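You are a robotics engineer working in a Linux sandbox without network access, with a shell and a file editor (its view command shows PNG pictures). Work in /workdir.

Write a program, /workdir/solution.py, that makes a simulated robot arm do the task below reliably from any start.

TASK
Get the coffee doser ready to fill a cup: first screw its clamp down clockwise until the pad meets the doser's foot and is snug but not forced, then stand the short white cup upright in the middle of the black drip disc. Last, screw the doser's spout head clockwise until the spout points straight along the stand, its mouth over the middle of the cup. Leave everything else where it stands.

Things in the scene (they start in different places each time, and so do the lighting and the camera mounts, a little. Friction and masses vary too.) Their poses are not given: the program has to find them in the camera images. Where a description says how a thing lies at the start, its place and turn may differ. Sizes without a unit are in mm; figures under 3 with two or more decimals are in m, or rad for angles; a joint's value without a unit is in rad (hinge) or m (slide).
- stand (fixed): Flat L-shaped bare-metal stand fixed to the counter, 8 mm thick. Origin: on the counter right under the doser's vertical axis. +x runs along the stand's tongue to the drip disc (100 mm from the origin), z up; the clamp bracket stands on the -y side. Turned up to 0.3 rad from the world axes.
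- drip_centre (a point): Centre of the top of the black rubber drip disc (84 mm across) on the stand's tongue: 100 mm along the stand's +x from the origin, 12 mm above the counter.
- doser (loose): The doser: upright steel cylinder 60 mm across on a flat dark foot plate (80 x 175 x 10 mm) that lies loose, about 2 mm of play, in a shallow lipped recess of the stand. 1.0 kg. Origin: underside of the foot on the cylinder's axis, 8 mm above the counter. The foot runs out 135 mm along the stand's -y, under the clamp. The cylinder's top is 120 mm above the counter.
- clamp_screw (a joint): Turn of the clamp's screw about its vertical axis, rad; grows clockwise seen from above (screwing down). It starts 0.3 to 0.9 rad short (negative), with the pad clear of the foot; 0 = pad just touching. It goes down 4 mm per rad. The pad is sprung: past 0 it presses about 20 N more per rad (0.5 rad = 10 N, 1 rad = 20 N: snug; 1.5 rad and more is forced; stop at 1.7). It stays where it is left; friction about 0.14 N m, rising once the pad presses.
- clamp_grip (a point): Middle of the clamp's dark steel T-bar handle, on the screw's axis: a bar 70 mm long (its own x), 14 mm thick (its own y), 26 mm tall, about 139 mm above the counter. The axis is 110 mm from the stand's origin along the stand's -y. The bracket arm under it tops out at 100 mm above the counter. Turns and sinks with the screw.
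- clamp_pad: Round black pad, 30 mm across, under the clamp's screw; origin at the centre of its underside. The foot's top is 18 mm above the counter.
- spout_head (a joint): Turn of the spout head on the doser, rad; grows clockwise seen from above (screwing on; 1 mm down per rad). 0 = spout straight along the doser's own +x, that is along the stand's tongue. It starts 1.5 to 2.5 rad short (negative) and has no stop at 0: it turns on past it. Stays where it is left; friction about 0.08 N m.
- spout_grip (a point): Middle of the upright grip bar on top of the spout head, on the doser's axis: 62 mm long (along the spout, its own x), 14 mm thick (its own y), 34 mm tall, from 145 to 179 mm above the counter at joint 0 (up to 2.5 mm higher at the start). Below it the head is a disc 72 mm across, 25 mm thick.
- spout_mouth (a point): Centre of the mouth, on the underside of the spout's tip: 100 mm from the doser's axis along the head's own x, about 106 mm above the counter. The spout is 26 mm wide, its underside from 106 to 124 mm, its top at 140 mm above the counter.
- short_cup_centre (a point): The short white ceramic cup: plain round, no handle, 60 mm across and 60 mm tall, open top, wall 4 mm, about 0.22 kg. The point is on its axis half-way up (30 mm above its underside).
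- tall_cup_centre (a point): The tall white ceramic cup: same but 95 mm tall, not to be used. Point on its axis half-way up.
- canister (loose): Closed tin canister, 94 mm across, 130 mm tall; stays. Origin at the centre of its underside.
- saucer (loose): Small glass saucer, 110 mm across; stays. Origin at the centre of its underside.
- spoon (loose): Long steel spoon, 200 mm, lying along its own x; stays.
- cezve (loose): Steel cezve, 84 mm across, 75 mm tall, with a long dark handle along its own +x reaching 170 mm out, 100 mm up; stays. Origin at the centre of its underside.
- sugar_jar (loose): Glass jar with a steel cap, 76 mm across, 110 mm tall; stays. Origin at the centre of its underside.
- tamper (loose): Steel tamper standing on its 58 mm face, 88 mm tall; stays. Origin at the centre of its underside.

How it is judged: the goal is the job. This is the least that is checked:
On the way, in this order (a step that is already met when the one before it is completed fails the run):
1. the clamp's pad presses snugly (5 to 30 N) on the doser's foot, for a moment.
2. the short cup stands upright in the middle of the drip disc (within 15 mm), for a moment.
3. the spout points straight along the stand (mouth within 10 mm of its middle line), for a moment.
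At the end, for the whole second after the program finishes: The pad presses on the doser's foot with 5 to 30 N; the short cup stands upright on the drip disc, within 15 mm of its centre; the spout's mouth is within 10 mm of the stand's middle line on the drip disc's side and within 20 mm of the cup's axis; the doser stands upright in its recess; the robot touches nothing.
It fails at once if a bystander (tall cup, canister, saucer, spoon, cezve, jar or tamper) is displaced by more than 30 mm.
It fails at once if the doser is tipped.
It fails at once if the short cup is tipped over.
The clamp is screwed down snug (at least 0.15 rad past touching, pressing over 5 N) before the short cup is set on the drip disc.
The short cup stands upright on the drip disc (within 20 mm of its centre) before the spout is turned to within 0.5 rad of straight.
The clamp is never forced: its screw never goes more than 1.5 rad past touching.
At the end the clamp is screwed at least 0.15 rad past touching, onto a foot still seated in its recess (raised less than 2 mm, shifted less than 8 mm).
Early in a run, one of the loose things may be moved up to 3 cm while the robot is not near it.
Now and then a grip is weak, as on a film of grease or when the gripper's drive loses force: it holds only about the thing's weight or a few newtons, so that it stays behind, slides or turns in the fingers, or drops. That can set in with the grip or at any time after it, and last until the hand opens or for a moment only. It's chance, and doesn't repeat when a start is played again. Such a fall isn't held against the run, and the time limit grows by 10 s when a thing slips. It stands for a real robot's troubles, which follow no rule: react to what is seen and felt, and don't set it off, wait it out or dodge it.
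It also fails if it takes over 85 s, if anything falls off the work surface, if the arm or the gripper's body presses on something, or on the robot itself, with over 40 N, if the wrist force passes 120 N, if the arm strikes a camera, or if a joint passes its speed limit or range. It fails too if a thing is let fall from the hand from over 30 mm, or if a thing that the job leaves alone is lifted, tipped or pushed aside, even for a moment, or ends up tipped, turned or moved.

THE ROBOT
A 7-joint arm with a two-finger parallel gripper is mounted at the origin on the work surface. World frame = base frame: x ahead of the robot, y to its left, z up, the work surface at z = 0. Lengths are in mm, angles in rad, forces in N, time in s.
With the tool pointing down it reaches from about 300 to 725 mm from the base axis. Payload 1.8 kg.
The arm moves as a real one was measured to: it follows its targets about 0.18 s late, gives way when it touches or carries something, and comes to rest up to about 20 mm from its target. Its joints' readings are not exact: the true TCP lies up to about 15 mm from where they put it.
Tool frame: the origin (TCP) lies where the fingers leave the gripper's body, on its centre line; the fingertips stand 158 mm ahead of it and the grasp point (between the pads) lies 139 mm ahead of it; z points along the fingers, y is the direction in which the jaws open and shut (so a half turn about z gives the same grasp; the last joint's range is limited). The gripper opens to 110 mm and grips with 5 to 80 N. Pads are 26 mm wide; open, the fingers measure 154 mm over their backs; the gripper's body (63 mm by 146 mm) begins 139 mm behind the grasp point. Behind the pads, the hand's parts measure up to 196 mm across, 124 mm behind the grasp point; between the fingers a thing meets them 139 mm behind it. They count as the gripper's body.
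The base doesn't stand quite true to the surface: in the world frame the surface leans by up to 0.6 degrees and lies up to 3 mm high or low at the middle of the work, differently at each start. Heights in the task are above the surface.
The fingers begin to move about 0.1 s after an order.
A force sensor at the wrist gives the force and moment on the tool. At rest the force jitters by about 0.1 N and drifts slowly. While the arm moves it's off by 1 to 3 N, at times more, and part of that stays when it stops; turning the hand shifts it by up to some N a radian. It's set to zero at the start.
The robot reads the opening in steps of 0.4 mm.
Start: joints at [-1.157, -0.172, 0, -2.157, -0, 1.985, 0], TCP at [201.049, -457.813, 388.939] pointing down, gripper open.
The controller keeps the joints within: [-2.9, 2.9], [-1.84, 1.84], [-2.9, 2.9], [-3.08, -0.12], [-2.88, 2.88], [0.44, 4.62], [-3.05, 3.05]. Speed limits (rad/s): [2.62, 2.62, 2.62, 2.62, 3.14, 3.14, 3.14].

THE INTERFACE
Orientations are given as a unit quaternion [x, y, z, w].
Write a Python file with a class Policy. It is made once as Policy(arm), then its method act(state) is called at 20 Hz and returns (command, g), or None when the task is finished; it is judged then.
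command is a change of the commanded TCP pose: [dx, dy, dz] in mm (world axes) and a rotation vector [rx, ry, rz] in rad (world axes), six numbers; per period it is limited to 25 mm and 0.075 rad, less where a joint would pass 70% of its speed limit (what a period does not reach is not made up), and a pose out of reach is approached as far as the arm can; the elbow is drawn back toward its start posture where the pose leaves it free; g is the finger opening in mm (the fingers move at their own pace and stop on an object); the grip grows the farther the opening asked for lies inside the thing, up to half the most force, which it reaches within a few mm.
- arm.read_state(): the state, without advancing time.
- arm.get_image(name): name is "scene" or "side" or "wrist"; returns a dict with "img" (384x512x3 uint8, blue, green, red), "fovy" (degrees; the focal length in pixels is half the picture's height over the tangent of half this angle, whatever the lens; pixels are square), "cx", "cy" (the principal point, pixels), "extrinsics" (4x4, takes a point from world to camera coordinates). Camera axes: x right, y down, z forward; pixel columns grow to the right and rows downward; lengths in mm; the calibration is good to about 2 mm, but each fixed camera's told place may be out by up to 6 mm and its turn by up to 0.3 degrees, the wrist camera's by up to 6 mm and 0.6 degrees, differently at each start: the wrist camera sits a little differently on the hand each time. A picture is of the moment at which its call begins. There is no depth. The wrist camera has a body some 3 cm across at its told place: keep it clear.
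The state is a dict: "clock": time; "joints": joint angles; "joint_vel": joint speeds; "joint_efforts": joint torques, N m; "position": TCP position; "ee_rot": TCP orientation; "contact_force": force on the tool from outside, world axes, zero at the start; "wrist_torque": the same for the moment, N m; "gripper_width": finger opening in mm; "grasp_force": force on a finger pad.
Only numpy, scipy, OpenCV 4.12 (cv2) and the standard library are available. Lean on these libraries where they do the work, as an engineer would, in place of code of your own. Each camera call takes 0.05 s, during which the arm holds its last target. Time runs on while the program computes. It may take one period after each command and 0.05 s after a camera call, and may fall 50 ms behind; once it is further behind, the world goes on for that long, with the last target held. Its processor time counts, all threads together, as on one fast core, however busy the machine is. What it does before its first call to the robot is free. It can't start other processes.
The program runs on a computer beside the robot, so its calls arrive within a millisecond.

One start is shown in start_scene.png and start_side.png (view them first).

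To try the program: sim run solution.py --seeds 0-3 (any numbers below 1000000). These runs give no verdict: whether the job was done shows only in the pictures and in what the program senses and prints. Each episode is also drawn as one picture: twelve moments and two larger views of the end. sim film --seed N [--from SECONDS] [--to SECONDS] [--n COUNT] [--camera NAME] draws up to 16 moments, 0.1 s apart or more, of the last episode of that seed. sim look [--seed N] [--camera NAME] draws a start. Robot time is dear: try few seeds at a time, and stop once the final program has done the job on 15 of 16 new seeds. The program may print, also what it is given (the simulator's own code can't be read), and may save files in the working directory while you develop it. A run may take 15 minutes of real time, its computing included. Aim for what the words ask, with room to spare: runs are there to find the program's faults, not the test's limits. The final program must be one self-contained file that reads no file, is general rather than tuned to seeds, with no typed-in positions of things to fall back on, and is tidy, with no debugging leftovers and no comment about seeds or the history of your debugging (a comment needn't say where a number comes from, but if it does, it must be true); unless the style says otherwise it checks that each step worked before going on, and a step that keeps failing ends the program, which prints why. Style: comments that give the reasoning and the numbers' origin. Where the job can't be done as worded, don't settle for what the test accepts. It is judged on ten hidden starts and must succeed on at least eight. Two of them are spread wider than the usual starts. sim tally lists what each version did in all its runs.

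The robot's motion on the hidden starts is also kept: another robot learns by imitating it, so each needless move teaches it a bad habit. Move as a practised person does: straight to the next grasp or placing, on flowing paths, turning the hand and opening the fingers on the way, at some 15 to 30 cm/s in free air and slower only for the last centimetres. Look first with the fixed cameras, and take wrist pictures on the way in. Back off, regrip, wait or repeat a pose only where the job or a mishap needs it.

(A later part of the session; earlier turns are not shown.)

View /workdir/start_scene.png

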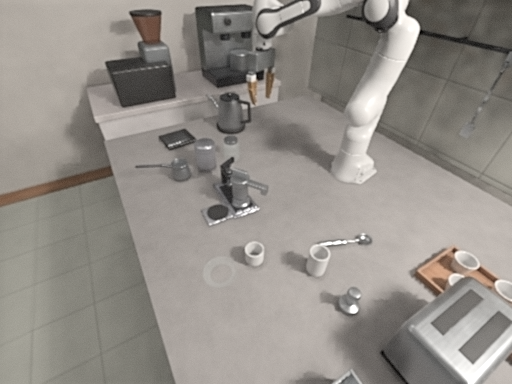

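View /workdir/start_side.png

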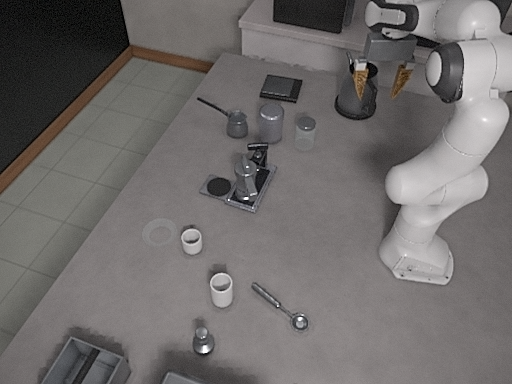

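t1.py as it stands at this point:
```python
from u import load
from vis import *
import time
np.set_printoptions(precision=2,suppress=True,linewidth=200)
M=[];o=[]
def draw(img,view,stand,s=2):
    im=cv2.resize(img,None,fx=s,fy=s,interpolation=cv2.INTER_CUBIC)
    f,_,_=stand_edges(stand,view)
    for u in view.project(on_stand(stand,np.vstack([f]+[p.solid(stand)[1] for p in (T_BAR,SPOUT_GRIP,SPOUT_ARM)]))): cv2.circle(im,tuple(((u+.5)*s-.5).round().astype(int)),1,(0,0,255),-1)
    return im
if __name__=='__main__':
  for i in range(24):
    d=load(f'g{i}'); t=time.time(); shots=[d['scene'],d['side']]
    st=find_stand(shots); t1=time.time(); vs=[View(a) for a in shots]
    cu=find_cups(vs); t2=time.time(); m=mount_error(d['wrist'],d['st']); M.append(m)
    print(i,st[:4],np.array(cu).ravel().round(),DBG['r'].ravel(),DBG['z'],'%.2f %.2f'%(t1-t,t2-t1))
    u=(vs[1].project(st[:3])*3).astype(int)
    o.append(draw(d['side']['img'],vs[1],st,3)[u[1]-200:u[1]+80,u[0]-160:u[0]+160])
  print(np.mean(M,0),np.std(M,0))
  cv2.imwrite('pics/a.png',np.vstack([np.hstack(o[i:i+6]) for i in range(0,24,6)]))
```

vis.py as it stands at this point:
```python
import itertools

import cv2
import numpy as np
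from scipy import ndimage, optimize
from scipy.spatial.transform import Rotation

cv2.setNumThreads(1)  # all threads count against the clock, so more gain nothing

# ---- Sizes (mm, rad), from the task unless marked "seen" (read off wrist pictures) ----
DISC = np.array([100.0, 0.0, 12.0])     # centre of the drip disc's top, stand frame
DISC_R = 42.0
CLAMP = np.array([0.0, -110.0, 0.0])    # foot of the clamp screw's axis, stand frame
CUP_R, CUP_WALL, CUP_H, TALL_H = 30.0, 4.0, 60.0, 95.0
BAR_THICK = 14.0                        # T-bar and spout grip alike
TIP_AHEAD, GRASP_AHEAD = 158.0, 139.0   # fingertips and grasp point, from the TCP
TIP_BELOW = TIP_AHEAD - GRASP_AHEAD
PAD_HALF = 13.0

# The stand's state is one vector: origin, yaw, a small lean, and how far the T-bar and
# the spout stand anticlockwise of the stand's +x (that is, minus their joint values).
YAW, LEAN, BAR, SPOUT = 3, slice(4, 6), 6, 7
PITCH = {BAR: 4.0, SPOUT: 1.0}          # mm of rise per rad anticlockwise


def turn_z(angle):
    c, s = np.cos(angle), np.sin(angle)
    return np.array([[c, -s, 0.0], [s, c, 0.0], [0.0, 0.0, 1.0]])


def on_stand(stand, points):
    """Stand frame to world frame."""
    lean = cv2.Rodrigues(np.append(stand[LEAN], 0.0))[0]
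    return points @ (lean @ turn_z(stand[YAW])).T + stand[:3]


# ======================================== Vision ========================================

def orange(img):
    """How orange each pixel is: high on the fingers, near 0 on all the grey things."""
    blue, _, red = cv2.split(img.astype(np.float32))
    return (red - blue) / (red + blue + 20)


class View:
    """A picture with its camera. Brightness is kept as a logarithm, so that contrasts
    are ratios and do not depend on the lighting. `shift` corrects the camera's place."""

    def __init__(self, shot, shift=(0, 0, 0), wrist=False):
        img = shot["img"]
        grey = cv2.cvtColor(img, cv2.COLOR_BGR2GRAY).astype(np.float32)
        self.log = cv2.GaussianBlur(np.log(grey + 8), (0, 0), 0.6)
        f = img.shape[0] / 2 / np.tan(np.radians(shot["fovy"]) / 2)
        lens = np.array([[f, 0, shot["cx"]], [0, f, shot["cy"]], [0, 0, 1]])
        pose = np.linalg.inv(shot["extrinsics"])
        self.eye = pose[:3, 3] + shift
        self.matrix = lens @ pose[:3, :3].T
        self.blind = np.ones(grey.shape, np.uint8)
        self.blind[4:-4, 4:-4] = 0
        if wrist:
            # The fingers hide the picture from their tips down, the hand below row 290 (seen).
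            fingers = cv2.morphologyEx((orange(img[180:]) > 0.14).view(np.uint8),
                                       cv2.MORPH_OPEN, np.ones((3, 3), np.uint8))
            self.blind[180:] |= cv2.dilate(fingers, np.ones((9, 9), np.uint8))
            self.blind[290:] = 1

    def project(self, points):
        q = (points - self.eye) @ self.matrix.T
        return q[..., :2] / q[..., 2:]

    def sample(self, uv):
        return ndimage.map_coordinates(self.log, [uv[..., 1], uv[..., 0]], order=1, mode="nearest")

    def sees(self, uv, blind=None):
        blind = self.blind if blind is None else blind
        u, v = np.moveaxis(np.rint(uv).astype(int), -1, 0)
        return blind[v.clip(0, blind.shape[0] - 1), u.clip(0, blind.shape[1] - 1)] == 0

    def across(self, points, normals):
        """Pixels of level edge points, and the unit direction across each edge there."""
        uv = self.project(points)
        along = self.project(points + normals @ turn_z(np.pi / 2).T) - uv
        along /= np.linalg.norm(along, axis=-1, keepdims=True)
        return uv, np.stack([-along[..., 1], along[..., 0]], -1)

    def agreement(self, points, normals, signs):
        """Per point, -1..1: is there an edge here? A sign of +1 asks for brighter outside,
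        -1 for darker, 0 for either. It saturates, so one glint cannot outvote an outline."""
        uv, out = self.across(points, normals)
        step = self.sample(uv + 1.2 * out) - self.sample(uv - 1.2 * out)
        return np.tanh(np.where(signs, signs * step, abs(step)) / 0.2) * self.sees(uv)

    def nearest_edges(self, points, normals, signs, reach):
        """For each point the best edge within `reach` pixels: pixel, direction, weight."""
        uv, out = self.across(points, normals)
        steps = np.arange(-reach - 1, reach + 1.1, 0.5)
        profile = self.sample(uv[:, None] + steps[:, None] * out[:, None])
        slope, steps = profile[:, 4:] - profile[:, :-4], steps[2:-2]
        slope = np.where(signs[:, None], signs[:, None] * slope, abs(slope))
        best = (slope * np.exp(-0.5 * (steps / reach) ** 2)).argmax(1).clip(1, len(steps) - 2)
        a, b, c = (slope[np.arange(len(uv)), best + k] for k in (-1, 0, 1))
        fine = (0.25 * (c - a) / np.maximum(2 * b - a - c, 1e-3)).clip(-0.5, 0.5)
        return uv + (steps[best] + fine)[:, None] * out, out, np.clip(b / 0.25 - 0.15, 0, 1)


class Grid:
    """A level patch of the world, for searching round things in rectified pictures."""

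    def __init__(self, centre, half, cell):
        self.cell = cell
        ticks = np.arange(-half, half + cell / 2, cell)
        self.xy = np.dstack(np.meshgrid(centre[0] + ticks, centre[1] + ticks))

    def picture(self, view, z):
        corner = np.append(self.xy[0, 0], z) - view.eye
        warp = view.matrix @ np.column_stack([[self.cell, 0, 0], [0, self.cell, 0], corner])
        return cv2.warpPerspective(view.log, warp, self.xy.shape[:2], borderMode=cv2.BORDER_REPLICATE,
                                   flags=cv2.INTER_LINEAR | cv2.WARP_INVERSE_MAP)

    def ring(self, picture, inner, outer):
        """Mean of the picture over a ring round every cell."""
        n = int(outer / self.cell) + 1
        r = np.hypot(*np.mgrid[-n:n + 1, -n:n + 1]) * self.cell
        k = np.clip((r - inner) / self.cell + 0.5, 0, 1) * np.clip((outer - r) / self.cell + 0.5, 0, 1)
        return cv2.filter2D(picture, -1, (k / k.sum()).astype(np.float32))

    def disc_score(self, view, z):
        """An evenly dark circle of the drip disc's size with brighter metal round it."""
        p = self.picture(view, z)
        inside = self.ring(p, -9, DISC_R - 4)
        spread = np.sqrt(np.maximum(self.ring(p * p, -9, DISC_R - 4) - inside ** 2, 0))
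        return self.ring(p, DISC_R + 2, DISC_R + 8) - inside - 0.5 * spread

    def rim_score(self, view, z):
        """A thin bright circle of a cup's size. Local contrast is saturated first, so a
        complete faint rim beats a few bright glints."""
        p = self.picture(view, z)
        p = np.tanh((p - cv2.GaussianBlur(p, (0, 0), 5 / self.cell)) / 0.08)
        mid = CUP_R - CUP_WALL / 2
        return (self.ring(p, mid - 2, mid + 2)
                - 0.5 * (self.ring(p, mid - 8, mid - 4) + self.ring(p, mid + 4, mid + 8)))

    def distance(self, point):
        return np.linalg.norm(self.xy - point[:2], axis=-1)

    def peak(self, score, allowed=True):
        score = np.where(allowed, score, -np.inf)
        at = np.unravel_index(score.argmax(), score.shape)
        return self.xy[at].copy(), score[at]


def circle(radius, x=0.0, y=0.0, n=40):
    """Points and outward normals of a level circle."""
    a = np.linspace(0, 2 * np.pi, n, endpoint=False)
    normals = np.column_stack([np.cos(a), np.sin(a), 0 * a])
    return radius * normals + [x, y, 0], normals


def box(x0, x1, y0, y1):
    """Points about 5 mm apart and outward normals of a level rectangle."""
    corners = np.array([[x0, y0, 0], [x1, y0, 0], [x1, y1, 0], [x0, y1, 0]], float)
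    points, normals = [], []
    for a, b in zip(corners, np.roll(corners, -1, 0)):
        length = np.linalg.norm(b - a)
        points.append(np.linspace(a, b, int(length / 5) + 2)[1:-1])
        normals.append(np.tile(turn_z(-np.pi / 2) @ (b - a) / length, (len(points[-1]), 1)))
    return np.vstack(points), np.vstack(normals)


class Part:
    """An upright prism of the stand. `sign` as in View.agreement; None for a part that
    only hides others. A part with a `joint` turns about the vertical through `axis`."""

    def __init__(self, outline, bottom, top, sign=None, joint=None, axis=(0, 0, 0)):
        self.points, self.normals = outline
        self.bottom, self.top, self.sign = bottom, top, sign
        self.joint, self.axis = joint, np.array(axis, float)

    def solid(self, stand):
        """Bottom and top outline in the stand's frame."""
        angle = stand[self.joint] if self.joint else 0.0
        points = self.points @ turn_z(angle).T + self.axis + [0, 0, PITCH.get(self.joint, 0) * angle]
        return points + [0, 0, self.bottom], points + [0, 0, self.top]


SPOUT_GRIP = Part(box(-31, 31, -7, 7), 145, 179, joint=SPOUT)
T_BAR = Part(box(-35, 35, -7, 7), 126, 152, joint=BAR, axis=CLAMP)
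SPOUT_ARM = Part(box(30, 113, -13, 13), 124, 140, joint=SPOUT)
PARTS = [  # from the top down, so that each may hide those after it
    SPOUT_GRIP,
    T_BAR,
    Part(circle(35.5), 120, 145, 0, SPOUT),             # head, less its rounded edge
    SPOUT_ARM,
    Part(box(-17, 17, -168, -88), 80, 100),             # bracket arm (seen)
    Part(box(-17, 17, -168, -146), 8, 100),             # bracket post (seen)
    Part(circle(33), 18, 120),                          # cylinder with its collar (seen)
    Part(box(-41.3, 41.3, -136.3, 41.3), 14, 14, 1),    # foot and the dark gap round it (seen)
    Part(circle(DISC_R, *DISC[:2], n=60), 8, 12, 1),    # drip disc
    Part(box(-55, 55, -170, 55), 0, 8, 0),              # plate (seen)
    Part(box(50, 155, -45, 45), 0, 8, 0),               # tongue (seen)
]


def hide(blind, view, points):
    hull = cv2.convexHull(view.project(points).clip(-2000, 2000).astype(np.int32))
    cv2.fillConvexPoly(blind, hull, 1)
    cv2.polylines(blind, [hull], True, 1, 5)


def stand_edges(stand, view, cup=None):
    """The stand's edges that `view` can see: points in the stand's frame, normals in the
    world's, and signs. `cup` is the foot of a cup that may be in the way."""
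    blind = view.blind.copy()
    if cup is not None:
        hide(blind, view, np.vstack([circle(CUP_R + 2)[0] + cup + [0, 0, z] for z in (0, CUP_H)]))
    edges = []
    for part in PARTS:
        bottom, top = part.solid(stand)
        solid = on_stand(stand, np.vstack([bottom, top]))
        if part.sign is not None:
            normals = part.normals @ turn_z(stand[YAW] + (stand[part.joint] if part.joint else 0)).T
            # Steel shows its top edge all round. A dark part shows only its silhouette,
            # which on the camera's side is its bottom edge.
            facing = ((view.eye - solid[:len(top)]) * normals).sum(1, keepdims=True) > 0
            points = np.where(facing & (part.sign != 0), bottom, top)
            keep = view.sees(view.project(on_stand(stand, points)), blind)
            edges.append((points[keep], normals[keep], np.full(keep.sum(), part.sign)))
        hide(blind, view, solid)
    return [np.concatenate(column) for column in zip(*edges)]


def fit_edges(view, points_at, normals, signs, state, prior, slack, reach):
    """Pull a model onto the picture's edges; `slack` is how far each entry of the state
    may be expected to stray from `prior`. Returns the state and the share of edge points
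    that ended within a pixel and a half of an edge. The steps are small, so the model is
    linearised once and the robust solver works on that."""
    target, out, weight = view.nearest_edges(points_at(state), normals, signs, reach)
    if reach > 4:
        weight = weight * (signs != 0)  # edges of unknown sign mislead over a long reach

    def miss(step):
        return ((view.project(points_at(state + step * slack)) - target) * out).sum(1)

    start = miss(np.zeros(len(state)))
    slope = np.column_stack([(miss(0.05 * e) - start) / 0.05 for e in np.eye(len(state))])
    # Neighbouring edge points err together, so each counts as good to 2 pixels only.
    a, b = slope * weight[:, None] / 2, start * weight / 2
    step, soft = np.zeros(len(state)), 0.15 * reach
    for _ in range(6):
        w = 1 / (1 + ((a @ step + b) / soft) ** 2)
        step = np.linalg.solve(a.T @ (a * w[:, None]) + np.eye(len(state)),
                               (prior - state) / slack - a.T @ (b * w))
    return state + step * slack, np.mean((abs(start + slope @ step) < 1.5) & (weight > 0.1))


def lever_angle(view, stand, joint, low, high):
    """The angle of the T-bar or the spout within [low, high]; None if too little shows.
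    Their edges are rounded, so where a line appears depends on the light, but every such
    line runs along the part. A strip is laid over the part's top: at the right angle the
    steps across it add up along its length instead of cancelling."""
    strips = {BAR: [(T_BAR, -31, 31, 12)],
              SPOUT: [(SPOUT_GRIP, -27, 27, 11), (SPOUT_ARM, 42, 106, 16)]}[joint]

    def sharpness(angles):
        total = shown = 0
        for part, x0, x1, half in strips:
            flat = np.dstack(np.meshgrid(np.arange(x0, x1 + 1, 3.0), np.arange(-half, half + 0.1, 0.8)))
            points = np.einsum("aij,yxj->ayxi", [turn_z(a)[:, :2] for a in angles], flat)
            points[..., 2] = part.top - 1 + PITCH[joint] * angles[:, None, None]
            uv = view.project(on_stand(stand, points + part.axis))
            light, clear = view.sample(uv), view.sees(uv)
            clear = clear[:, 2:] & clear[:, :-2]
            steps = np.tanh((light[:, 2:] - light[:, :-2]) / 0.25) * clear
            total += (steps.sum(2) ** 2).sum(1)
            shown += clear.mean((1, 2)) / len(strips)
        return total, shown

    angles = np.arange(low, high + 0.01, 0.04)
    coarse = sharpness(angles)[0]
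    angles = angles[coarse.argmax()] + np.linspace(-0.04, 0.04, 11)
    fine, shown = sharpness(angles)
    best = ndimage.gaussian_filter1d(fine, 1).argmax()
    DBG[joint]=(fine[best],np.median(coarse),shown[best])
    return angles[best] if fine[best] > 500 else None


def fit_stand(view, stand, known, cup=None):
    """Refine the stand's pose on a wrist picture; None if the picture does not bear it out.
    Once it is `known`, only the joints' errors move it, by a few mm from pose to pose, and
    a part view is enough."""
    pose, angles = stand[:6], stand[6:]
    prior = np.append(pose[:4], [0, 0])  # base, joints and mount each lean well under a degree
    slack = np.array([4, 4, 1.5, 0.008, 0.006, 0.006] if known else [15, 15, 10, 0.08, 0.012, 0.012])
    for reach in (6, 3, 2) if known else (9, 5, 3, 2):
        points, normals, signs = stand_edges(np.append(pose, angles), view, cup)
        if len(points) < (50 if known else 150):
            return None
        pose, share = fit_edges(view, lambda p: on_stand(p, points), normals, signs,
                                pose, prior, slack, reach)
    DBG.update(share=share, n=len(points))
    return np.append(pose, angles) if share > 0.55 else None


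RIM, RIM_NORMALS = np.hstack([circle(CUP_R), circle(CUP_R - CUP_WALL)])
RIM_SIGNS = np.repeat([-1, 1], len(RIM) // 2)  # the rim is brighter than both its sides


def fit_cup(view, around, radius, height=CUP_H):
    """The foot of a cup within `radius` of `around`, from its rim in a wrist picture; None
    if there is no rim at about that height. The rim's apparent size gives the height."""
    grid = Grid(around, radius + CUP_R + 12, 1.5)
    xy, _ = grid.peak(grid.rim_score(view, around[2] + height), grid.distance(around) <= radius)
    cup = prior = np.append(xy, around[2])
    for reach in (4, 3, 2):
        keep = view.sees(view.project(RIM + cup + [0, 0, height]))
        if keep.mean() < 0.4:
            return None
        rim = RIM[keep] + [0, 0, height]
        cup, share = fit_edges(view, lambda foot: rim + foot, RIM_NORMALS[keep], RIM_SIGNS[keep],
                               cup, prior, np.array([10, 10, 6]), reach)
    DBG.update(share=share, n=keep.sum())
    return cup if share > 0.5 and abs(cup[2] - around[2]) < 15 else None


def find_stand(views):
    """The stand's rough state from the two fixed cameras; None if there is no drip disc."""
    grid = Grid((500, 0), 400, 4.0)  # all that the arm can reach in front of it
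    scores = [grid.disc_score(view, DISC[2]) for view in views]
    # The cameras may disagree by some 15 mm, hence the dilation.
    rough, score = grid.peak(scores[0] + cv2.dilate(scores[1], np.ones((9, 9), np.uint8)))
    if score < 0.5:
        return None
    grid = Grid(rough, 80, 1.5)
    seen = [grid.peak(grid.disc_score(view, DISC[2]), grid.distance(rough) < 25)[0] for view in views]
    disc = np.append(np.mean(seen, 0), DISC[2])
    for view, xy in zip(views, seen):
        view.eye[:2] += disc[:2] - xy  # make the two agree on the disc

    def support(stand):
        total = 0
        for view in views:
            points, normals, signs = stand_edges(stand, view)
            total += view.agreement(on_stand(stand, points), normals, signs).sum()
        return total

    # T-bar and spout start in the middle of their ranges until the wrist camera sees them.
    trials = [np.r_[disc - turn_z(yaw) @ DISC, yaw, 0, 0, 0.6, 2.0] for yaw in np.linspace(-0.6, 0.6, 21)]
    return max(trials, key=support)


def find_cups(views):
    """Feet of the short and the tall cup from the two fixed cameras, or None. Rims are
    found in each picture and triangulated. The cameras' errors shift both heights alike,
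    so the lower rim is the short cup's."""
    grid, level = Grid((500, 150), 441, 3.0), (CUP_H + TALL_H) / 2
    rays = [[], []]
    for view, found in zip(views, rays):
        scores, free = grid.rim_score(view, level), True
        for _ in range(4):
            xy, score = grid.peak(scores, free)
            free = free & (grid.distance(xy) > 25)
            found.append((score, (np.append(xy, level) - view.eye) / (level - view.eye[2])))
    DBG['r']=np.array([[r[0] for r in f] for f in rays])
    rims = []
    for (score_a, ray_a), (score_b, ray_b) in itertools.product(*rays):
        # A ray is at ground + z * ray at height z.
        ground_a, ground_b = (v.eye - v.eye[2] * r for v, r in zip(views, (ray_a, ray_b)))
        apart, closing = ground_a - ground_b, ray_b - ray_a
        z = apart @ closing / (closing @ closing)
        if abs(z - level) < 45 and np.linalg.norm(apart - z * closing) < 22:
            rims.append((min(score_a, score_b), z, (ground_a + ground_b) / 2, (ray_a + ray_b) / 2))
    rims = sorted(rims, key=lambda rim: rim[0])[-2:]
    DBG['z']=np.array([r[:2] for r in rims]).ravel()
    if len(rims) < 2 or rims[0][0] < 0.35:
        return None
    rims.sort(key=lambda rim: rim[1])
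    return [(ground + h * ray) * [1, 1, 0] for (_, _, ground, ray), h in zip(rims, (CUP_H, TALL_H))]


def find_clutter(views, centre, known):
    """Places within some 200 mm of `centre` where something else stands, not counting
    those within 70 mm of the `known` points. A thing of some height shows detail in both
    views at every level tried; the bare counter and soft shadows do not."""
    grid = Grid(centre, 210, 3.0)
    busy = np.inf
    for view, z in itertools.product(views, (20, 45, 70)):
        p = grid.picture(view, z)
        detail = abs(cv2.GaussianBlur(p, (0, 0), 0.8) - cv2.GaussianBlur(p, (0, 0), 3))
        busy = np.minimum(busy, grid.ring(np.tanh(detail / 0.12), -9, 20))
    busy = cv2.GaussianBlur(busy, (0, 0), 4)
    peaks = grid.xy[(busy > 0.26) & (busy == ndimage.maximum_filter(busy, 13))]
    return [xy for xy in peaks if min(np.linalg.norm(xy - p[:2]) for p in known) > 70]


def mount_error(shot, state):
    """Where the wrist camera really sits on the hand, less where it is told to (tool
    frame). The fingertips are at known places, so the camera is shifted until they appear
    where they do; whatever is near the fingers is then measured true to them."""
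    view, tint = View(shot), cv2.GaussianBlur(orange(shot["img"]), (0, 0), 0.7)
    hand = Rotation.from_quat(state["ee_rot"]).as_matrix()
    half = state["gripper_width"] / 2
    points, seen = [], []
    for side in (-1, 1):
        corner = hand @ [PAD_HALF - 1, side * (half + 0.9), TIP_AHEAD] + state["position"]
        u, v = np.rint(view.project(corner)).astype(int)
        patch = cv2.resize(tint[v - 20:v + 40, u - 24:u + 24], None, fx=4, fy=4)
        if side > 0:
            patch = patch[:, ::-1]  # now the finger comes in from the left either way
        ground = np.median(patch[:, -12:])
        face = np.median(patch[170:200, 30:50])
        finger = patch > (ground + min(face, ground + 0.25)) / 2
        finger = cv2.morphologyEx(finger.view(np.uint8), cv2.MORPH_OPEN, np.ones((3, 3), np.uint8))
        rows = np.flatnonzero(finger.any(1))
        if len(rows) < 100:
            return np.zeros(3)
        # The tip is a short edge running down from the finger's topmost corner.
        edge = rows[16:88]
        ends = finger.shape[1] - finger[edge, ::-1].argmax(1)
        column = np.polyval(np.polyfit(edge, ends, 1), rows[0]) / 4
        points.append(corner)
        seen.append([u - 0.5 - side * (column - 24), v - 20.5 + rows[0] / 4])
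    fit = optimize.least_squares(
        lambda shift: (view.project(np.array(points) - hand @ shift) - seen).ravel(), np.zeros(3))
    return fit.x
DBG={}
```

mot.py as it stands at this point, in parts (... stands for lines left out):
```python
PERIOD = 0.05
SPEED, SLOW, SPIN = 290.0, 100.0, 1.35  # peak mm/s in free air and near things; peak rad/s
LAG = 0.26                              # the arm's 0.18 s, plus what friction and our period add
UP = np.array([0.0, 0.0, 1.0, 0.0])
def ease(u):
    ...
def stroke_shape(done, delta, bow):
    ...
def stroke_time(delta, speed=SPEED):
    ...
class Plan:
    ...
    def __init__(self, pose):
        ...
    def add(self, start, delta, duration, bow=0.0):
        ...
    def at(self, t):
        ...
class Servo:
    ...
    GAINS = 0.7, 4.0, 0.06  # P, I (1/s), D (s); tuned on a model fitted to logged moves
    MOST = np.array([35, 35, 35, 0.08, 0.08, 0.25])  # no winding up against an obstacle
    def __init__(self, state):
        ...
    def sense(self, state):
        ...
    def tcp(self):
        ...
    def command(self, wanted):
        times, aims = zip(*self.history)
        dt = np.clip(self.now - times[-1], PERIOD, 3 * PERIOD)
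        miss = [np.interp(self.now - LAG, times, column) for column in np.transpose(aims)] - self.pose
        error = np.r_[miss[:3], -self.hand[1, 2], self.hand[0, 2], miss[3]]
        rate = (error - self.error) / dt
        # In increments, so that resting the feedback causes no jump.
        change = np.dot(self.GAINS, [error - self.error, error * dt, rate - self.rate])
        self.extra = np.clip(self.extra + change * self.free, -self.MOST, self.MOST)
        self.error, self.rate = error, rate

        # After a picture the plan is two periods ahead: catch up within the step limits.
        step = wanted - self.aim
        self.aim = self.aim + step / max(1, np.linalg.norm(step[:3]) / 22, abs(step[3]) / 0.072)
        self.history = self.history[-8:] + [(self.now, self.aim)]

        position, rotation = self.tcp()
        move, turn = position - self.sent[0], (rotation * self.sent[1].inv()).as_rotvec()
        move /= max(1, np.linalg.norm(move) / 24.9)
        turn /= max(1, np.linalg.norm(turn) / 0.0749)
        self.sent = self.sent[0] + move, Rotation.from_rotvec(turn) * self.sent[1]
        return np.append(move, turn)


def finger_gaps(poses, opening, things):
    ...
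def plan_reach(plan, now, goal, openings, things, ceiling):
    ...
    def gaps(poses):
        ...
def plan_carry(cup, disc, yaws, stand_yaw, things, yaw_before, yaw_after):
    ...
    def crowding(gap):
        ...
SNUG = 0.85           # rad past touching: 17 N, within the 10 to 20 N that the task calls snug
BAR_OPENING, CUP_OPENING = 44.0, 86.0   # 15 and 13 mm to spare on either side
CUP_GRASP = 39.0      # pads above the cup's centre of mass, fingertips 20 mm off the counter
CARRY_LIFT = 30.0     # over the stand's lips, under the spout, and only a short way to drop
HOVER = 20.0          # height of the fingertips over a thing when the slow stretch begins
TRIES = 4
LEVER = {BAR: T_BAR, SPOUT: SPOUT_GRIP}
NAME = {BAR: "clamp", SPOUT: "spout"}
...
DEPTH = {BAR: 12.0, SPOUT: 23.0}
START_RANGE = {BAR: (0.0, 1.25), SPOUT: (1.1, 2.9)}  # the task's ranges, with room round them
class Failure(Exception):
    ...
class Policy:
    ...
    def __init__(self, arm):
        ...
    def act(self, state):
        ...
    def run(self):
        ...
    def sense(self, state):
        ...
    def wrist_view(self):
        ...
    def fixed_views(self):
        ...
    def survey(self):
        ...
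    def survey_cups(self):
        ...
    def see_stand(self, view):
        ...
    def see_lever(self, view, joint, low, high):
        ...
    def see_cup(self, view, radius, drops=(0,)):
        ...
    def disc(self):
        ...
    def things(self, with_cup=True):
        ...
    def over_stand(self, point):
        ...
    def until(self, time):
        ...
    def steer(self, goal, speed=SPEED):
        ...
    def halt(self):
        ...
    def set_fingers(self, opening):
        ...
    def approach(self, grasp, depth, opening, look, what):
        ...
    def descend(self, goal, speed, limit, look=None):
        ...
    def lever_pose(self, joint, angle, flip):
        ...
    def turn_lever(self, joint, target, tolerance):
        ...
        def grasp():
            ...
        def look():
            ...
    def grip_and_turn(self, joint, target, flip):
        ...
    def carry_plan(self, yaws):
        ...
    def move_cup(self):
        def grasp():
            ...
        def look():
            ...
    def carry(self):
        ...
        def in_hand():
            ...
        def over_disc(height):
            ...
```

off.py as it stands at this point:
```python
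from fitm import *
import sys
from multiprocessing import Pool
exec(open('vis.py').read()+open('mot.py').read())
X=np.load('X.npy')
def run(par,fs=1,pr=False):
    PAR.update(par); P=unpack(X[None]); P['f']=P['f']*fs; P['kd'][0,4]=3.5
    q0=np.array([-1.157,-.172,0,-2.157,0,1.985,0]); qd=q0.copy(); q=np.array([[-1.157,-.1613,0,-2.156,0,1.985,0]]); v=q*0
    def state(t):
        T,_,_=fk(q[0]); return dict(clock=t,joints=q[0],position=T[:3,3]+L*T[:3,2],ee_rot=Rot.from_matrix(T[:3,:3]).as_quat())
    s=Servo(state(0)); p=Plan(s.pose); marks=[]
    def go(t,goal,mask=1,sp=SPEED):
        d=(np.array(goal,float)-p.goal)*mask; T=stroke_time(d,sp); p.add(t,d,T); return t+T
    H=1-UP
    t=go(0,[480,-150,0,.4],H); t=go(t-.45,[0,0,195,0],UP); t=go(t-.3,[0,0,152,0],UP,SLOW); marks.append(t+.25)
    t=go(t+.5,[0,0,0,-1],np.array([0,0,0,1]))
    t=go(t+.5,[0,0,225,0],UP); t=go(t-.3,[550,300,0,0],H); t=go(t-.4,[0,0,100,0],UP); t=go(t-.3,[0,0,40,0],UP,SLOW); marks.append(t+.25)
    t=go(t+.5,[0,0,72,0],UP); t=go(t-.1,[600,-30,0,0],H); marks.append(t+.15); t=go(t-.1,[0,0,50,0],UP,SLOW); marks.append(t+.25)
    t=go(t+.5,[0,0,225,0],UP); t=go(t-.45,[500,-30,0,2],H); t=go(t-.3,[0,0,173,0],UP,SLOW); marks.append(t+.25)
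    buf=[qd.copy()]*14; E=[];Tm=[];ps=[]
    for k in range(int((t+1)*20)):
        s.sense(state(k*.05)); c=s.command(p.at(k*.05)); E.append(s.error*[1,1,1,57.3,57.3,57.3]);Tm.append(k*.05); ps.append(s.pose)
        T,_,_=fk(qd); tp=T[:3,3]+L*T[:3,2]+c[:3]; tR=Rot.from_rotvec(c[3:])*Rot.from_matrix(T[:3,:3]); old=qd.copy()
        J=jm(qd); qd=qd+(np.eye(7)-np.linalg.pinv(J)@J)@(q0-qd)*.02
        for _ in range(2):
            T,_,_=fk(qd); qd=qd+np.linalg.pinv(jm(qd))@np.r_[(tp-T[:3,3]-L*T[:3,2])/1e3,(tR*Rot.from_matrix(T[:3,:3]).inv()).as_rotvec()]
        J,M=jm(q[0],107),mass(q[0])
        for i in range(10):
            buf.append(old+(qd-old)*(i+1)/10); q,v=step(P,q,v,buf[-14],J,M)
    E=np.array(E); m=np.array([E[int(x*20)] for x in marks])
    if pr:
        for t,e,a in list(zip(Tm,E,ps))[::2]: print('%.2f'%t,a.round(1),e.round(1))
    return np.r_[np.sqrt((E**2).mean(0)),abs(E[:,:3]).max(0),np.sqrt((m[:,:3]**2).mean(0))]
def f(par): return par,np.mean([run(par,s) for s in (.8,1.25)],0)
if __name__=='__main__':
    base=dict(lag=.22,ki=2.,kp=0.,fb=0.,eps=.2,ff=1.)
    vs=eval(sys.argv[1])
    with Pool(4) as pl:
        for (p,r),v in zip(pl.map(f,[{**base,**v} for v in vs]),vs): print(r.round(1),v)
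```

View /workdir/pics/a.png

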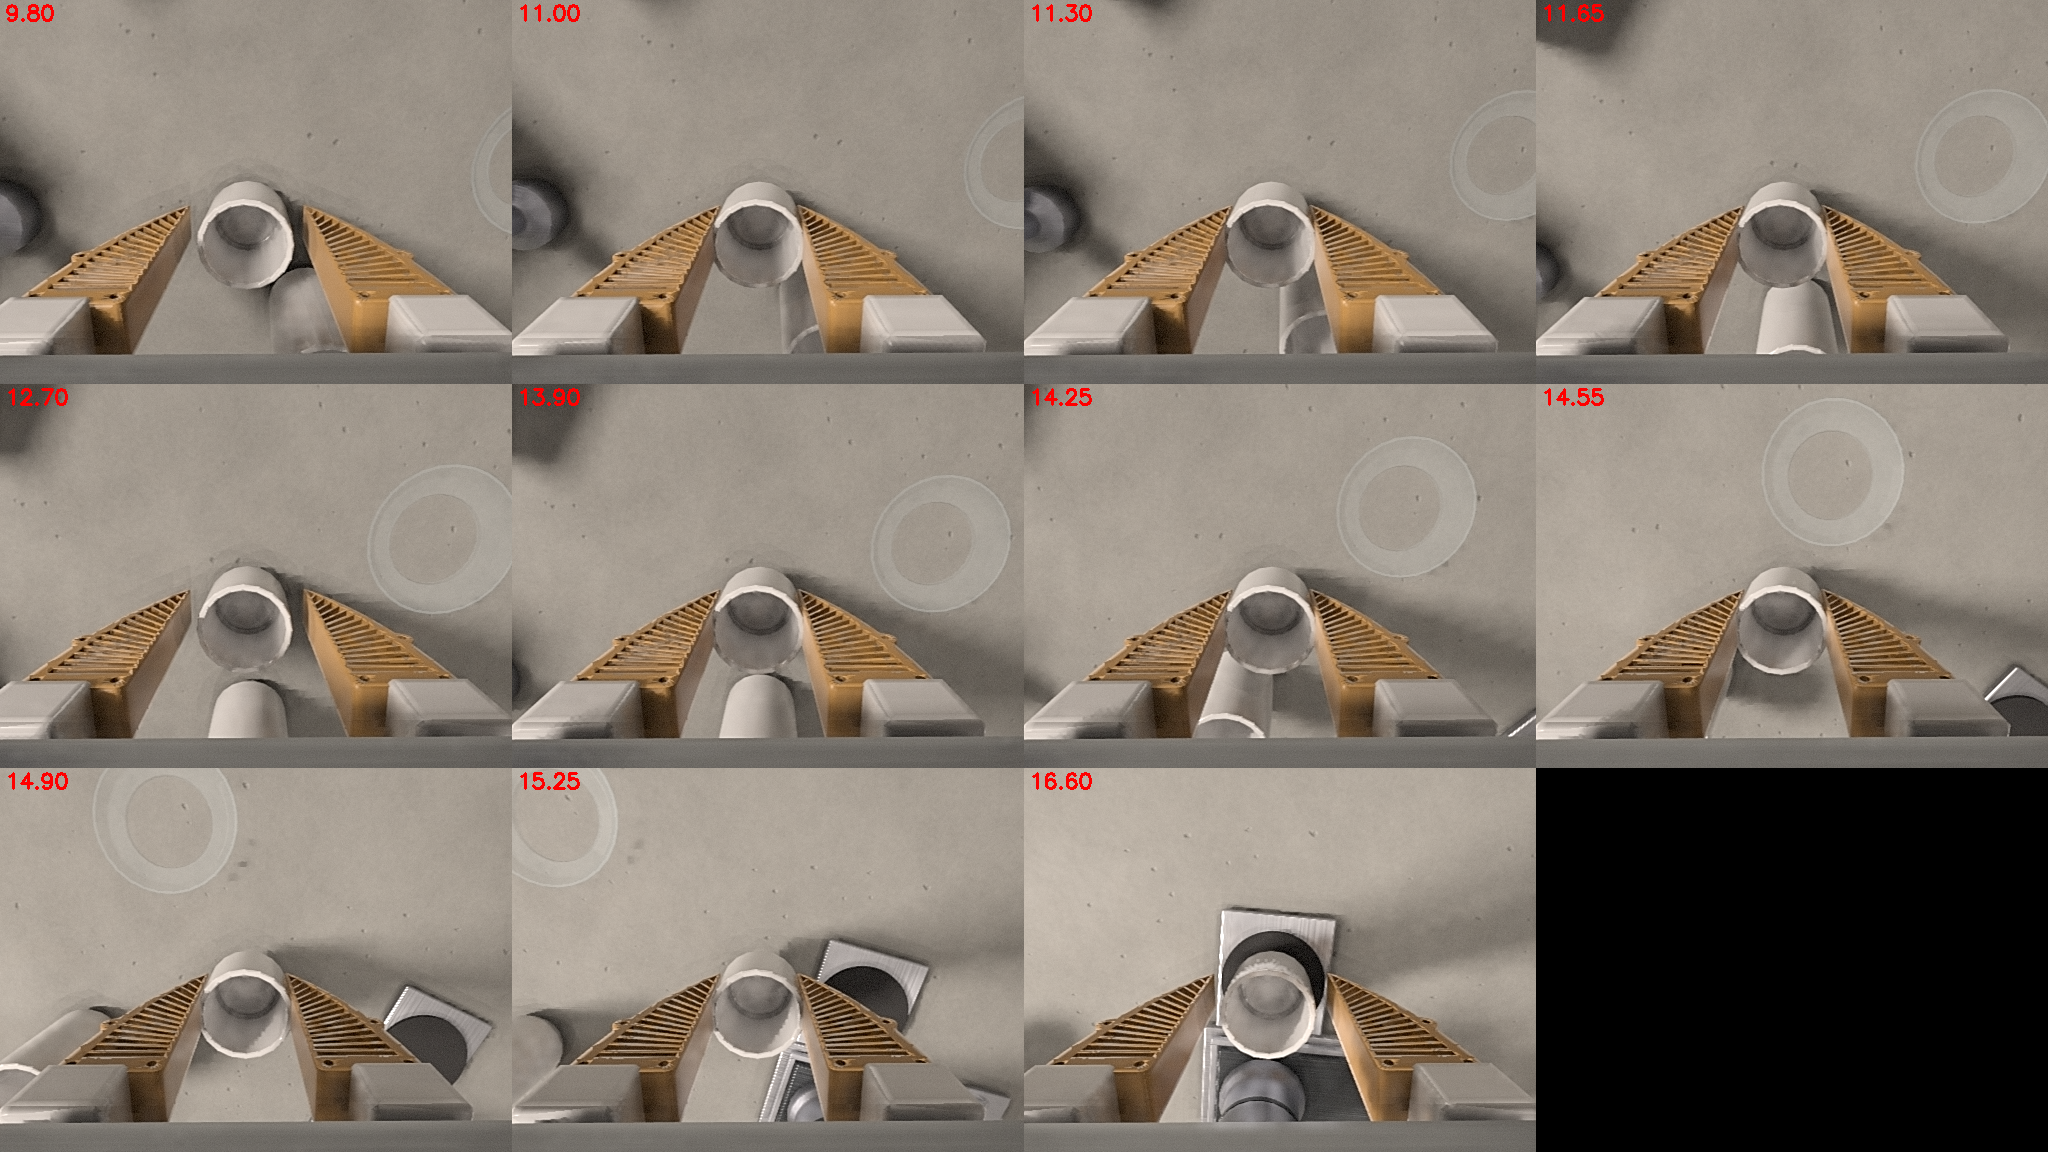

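```bash
cd /workdir; python3 - <<'E'
s=open('vis.py').read()
s=s.replace('def find_stand(','''def cup_in_hand(view, cup, forward):
    """The foot of the gripped cup, expected at `cup`. Between the pads it can only slide
    down or along `forward`. The hand shades the rim, so edges of either sign count, and
    the cup counts as having slid down only if that explains the picture clearly better."""
    ring, normals = circle(1.0)
    front = normals @ forward > 0.5  # the camera sees the foot on this side only
    points = np.vstack([RIM + [0, 0, CUP_H], CUP_R * ring[front]])
    normals = np.vstack([RIM_NORMALS, normals[front]])
    ahead, drop = (a.ravel() for a in np.meshgrid(np.arange(-12, 12.1), np.arange(-4, 37, 2.0)))
    feet = cup + np.outer(ahead, forward) - np.outer(drop, [0, 0, 1])
    score = view.agreement(feet[:, None] + points, normals, 0).sum(1)
    still, slid = (np.where(group, score, 0).argmax() for group in (drop <= 4, drop >= 10))
    DBG['ih']=np.array([score[still],ahead[still],drop[still],score[slid],ahead[slid],drop[slid],score[slid]/score[still]])
    return feet[slid] if score[slid] > 1.15 * score[still] else cup + ahead[still] * forward


def find_stand(''')
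open('vis.py','w').write(s)
E
cat > ih.py <<'E'
from t1 import *
import sys
for s in sys.argv[1:]:
    d=load('r'+s)
    for n,st,c in d['pics']:
        if n=='wrist' and 50<st['gripper_width']<62 and st['grasp_force']>1:
            R=Rotation.from_quat(st['ee_rot']).as_matrix(); v=View(c,R@d['mount'],True)
            g=st['position']+139*R[:,2]; f=R[:,0]*[1,1,0]; t=time.time()
            cup_in_hand(v,g-[0,0,38.5],f); a=DBG['ih']; t=time.time()-t
            cup_in_hand(v,g-[0,0,38.5-14],f); b=DBG['ih']
            print(s,'%.2f'%st['clock'],a,'| as if slid 14:',b[3:],'%.3f'%t)
E
python3 ih.py 0 1 5 10 15
```

```bash
cd /workdir; export OMP_NUM_THREADS=1; cp mot.py mot_t.py; python3 - <<'E'
s=open('mot_t.py').read()
s=s.replace("change = np.dot(self.GAINS, [error - self.error, error * dt, rate - self.rate])","""sc=np.array([1,1,1,1/330,1/330,1/330])
        change = np.dot([PAR['kp'],PAR['ki'],PAR['kd']], [error - self.error, error * dt, rate - self.rate])+dt*PAR['k']*sc*np.tanh(error/sc/PAR['e0'])*[1,1,1,PAR['r'],PAR['r'],0]""")
open('mot_t.py','w').write(s+"\nPAR={}\n")
s=open('off.py').read().replace("'mot.py'","'mot_t.py'").replace("base=dict(lag=.22,ki=2.,kp=0.,fb=0.,eps=.2,ff=1.)","base=dict(kp=.7,ki=4,kd=.06,k=0,e0=2,r=0)")
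open('off.py','w').write(s)
E
python3 off.py "[{},dict(k=8),dict(k=8,r=1),dict(k=15,ki=2,e0=3),dict(k=15,ki=2,e0=3,r=1),dict(k=15,ki=3,e0=3,kp=.9,kd=.1),dict(ki=5.5,kp=.9,kd=.1),dict(k=10,ki=4,kp=1,kd=.12)]"
```

```text
0 8.75 [ 47.81  -3.     0.    39.76 -11.    14.     0.83] | as if slid 14: [47.81 -3.   14.    1.56] 0.015
0 9.05 [ 44.87  -4.     4.    39.5  -10.    12.     0.88] | as if slid 14: [44.87 -4.   18.    1.58] 0.017
0 9.40 [43.74 -3.    2.   38.72 -7.   16.    0.89] | as if slid 14: [43.74 -3.   16.    1.77] 0.015
0 9.75 [45.09 -4.    4.   38.99 -9.   10.    0.86] | as if slid 14: [45.09 -4.   18.    1.65] 0.017
0 10.05 [54.69 -4.    4.   45.27 -7.   16.    0.83] | as if slid 14: [54.69 -4.   18.    1.62] 0.015
0 10.40 [55.22 -3.    2.   47.48  8.   28.    0.86] | as if slid 14: [55.22 -3.   16.    1.52] 0.017
1 10.00 [45.11  0.    2.   39.9  10.   30.    0.88] | as if slid 14: [45.11  0.   16.    1.33] 0.018
1 10.30 [48.03  1.    0.   40.83 -6.   12.    0.85] | as if slid 14: [48.03  1.   14.    1.31] 0.016
5 9.90 [ 58.    -7.     0.    45.44 -10.    14.     0.78] | as if slid 14: [58.   -7.   14.    1.46] 0.011
5 10.25 [62.3  -7.    0.   45.71 -9.   10.    0.73] | as if slid 14: [62.3  -7.   14.    1.65] 0.012
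5 10.55 [ 59.31  -7.     0.    47.69 -10.    14.     0.8 ] | as if slid 14: [59.31 -7.   14.    1.5 ] 0.011
5 10.90 [58.39 -7.    0.   47.58 -9.   10.    0.81] | as if slid 14: [58.39 -7.   14.    1.52] 0.011
5 11.25 [54.96 -7.    0.   45.25 -9.   10.    0.82] | as if slid 14: [54.96 -7.   14.    1.55] 0.012
5 11.55 [ 51.77  -7.     0.    45.6  -10.    12.     0.88] | as if slid 14: [51.77 -7.   14.    1.53] 0.012
10 11.00 [44.96 -3.    4.   38.59 -5.   12.    0.86] | as if slid 14: [44.96 -3.   18.    1.33] 0.011
10 11.30 [44.5  -3.    4.   36.54 -5.   12.    0.82] | as if slid 14: [44.5 -3.  18.   1.4] 0.011
10 11.65 [45.95 -3.    4.   38.48 -5.   12.    0.84] | as if slid 14: [45.95 -3.   18.    1.32] 0.011
10 13.90 [48.85 -3.    0.   41.35 -6.   12.    0.85] | as if slid 14: [48.85 -3.   14.    1.34] 0.011
10 14.25 [48.44 -3.    2.   40.78 -7.   14.    0.84] | as if slid 14: [48.44 -3.   16.    1.37] 0.011
10 14.55 [54.11 -3.    0.   42.71 -6.   12.    0.79] | as if slid 14: [54.11 -3.   14.    1.45] 0.011
10 14.90 [54.33 -4.    2.   44.42 -7.   16.    0.82] | as if slid 14: [54.33 -4.   16.    1.4 ] 0.011
10 15.25 [51.86 -3.    0.   41.9  -7.   14.    0.81] | as if slid 14: [51.86 -3.   14.    1.42] 0.011
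15 9.80 [48.45 -1.   -4.   41.78 -5.   10.    0.86] | as if slid 14: [48.45 -1.   10.    1.38] 0.012
15 10.15 [45.39 -1.   -4.   43.87 -5.   10.    0.97] | as if slid 14: [45.39 -1.   10.    1.37] 0.012
15 10.50 [48.23 -2.   -2.   47.19 -6.   12.    0.98] | as if slid 14: [48.23 -2.   12.    1.33] 0.012
15 10.80 [48.32 -1.   -4.   45.43 -6.   12.    0.94] | as if slid 14: [48.32 -1.   10.    1.21] 0.012
15 11.15 [47.17 -1.   -4.   46.36 -5.   10.    0.98] | as if slid 14: [47.17 -1.   10.    1.24] 0.012
15 11.50 [49.18 -2.   -2.   43.55 -5.   10.    0.89] | as if slid 14: [49.18 -2.   12.    1.18] 0.012
15 11.80 [44.49 -1.   -4.   41.99 -5.   10.    0.94] | as if slid 14: [44.49 -1.   10.    1.16] 0.012
15 12.15 [46.31 -2.   -4.   43.32 -5.   10.    0.94] | as if slid 14: [46.31 -2.   10.    1.26] 0.012
15 12.50 [ 41.76  -3.    -2.    38.84 -12.    18.     0.93] | as if slid 14: [41.76 -3.   12.    1.19] 0.012
```

```text
[3.1 1.7 2.7 0.5 0.5 0.4 9.1 4.4 7.8 2.7 1.8 1.8] {}
[ 3.1  1.7  3.   0.5  0.5  0.3 10.4  5.   9.1  2.   1.9  1.7] {'k': 8}
[ 3.1  1.7  3.   0.5  0.5  0.4 10.6  4.6  9.1  1.9  2.1  1.6] {'k': 8, 'r': 1}
[3.1 1.8 2.8 0.5 0.5 0.4 9.8 5.5 8.3 2.1 1.9 1.9] {'k': 15, 'ki': 2, 'e0': 3}
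[ 3.2  1.7  3.   0.5  0.5  0.4 10.9  4.7  9.   2.3  1.9  1.5] {'k': 15, 'ki': 2, 'e0': 3, 'r': 1}
[2.5 1.6 2.6 0.4 0.4 0.3 8.2 4.7 9.5 1.9 1.7 2.3] {'k': 15, 'ki': 3, 'e0': 3, 'kp': 0.9, 'kd': 0.1}
[2.6 1.6 2.5 0.4 0.4 0.3 8.5 6.2 9.  2.2 2.  1.7] {'ki': 5.5, 'kp': 0.9, 'kd': 0.1}
[ 2.4  1.6  2.6  0.4  0.4  0.3  7.4  5.6 10.   2.2  1.8  2.3] {'k': 10, 'ki': 4, 'kp': 1, 'kd': 0.12}
```

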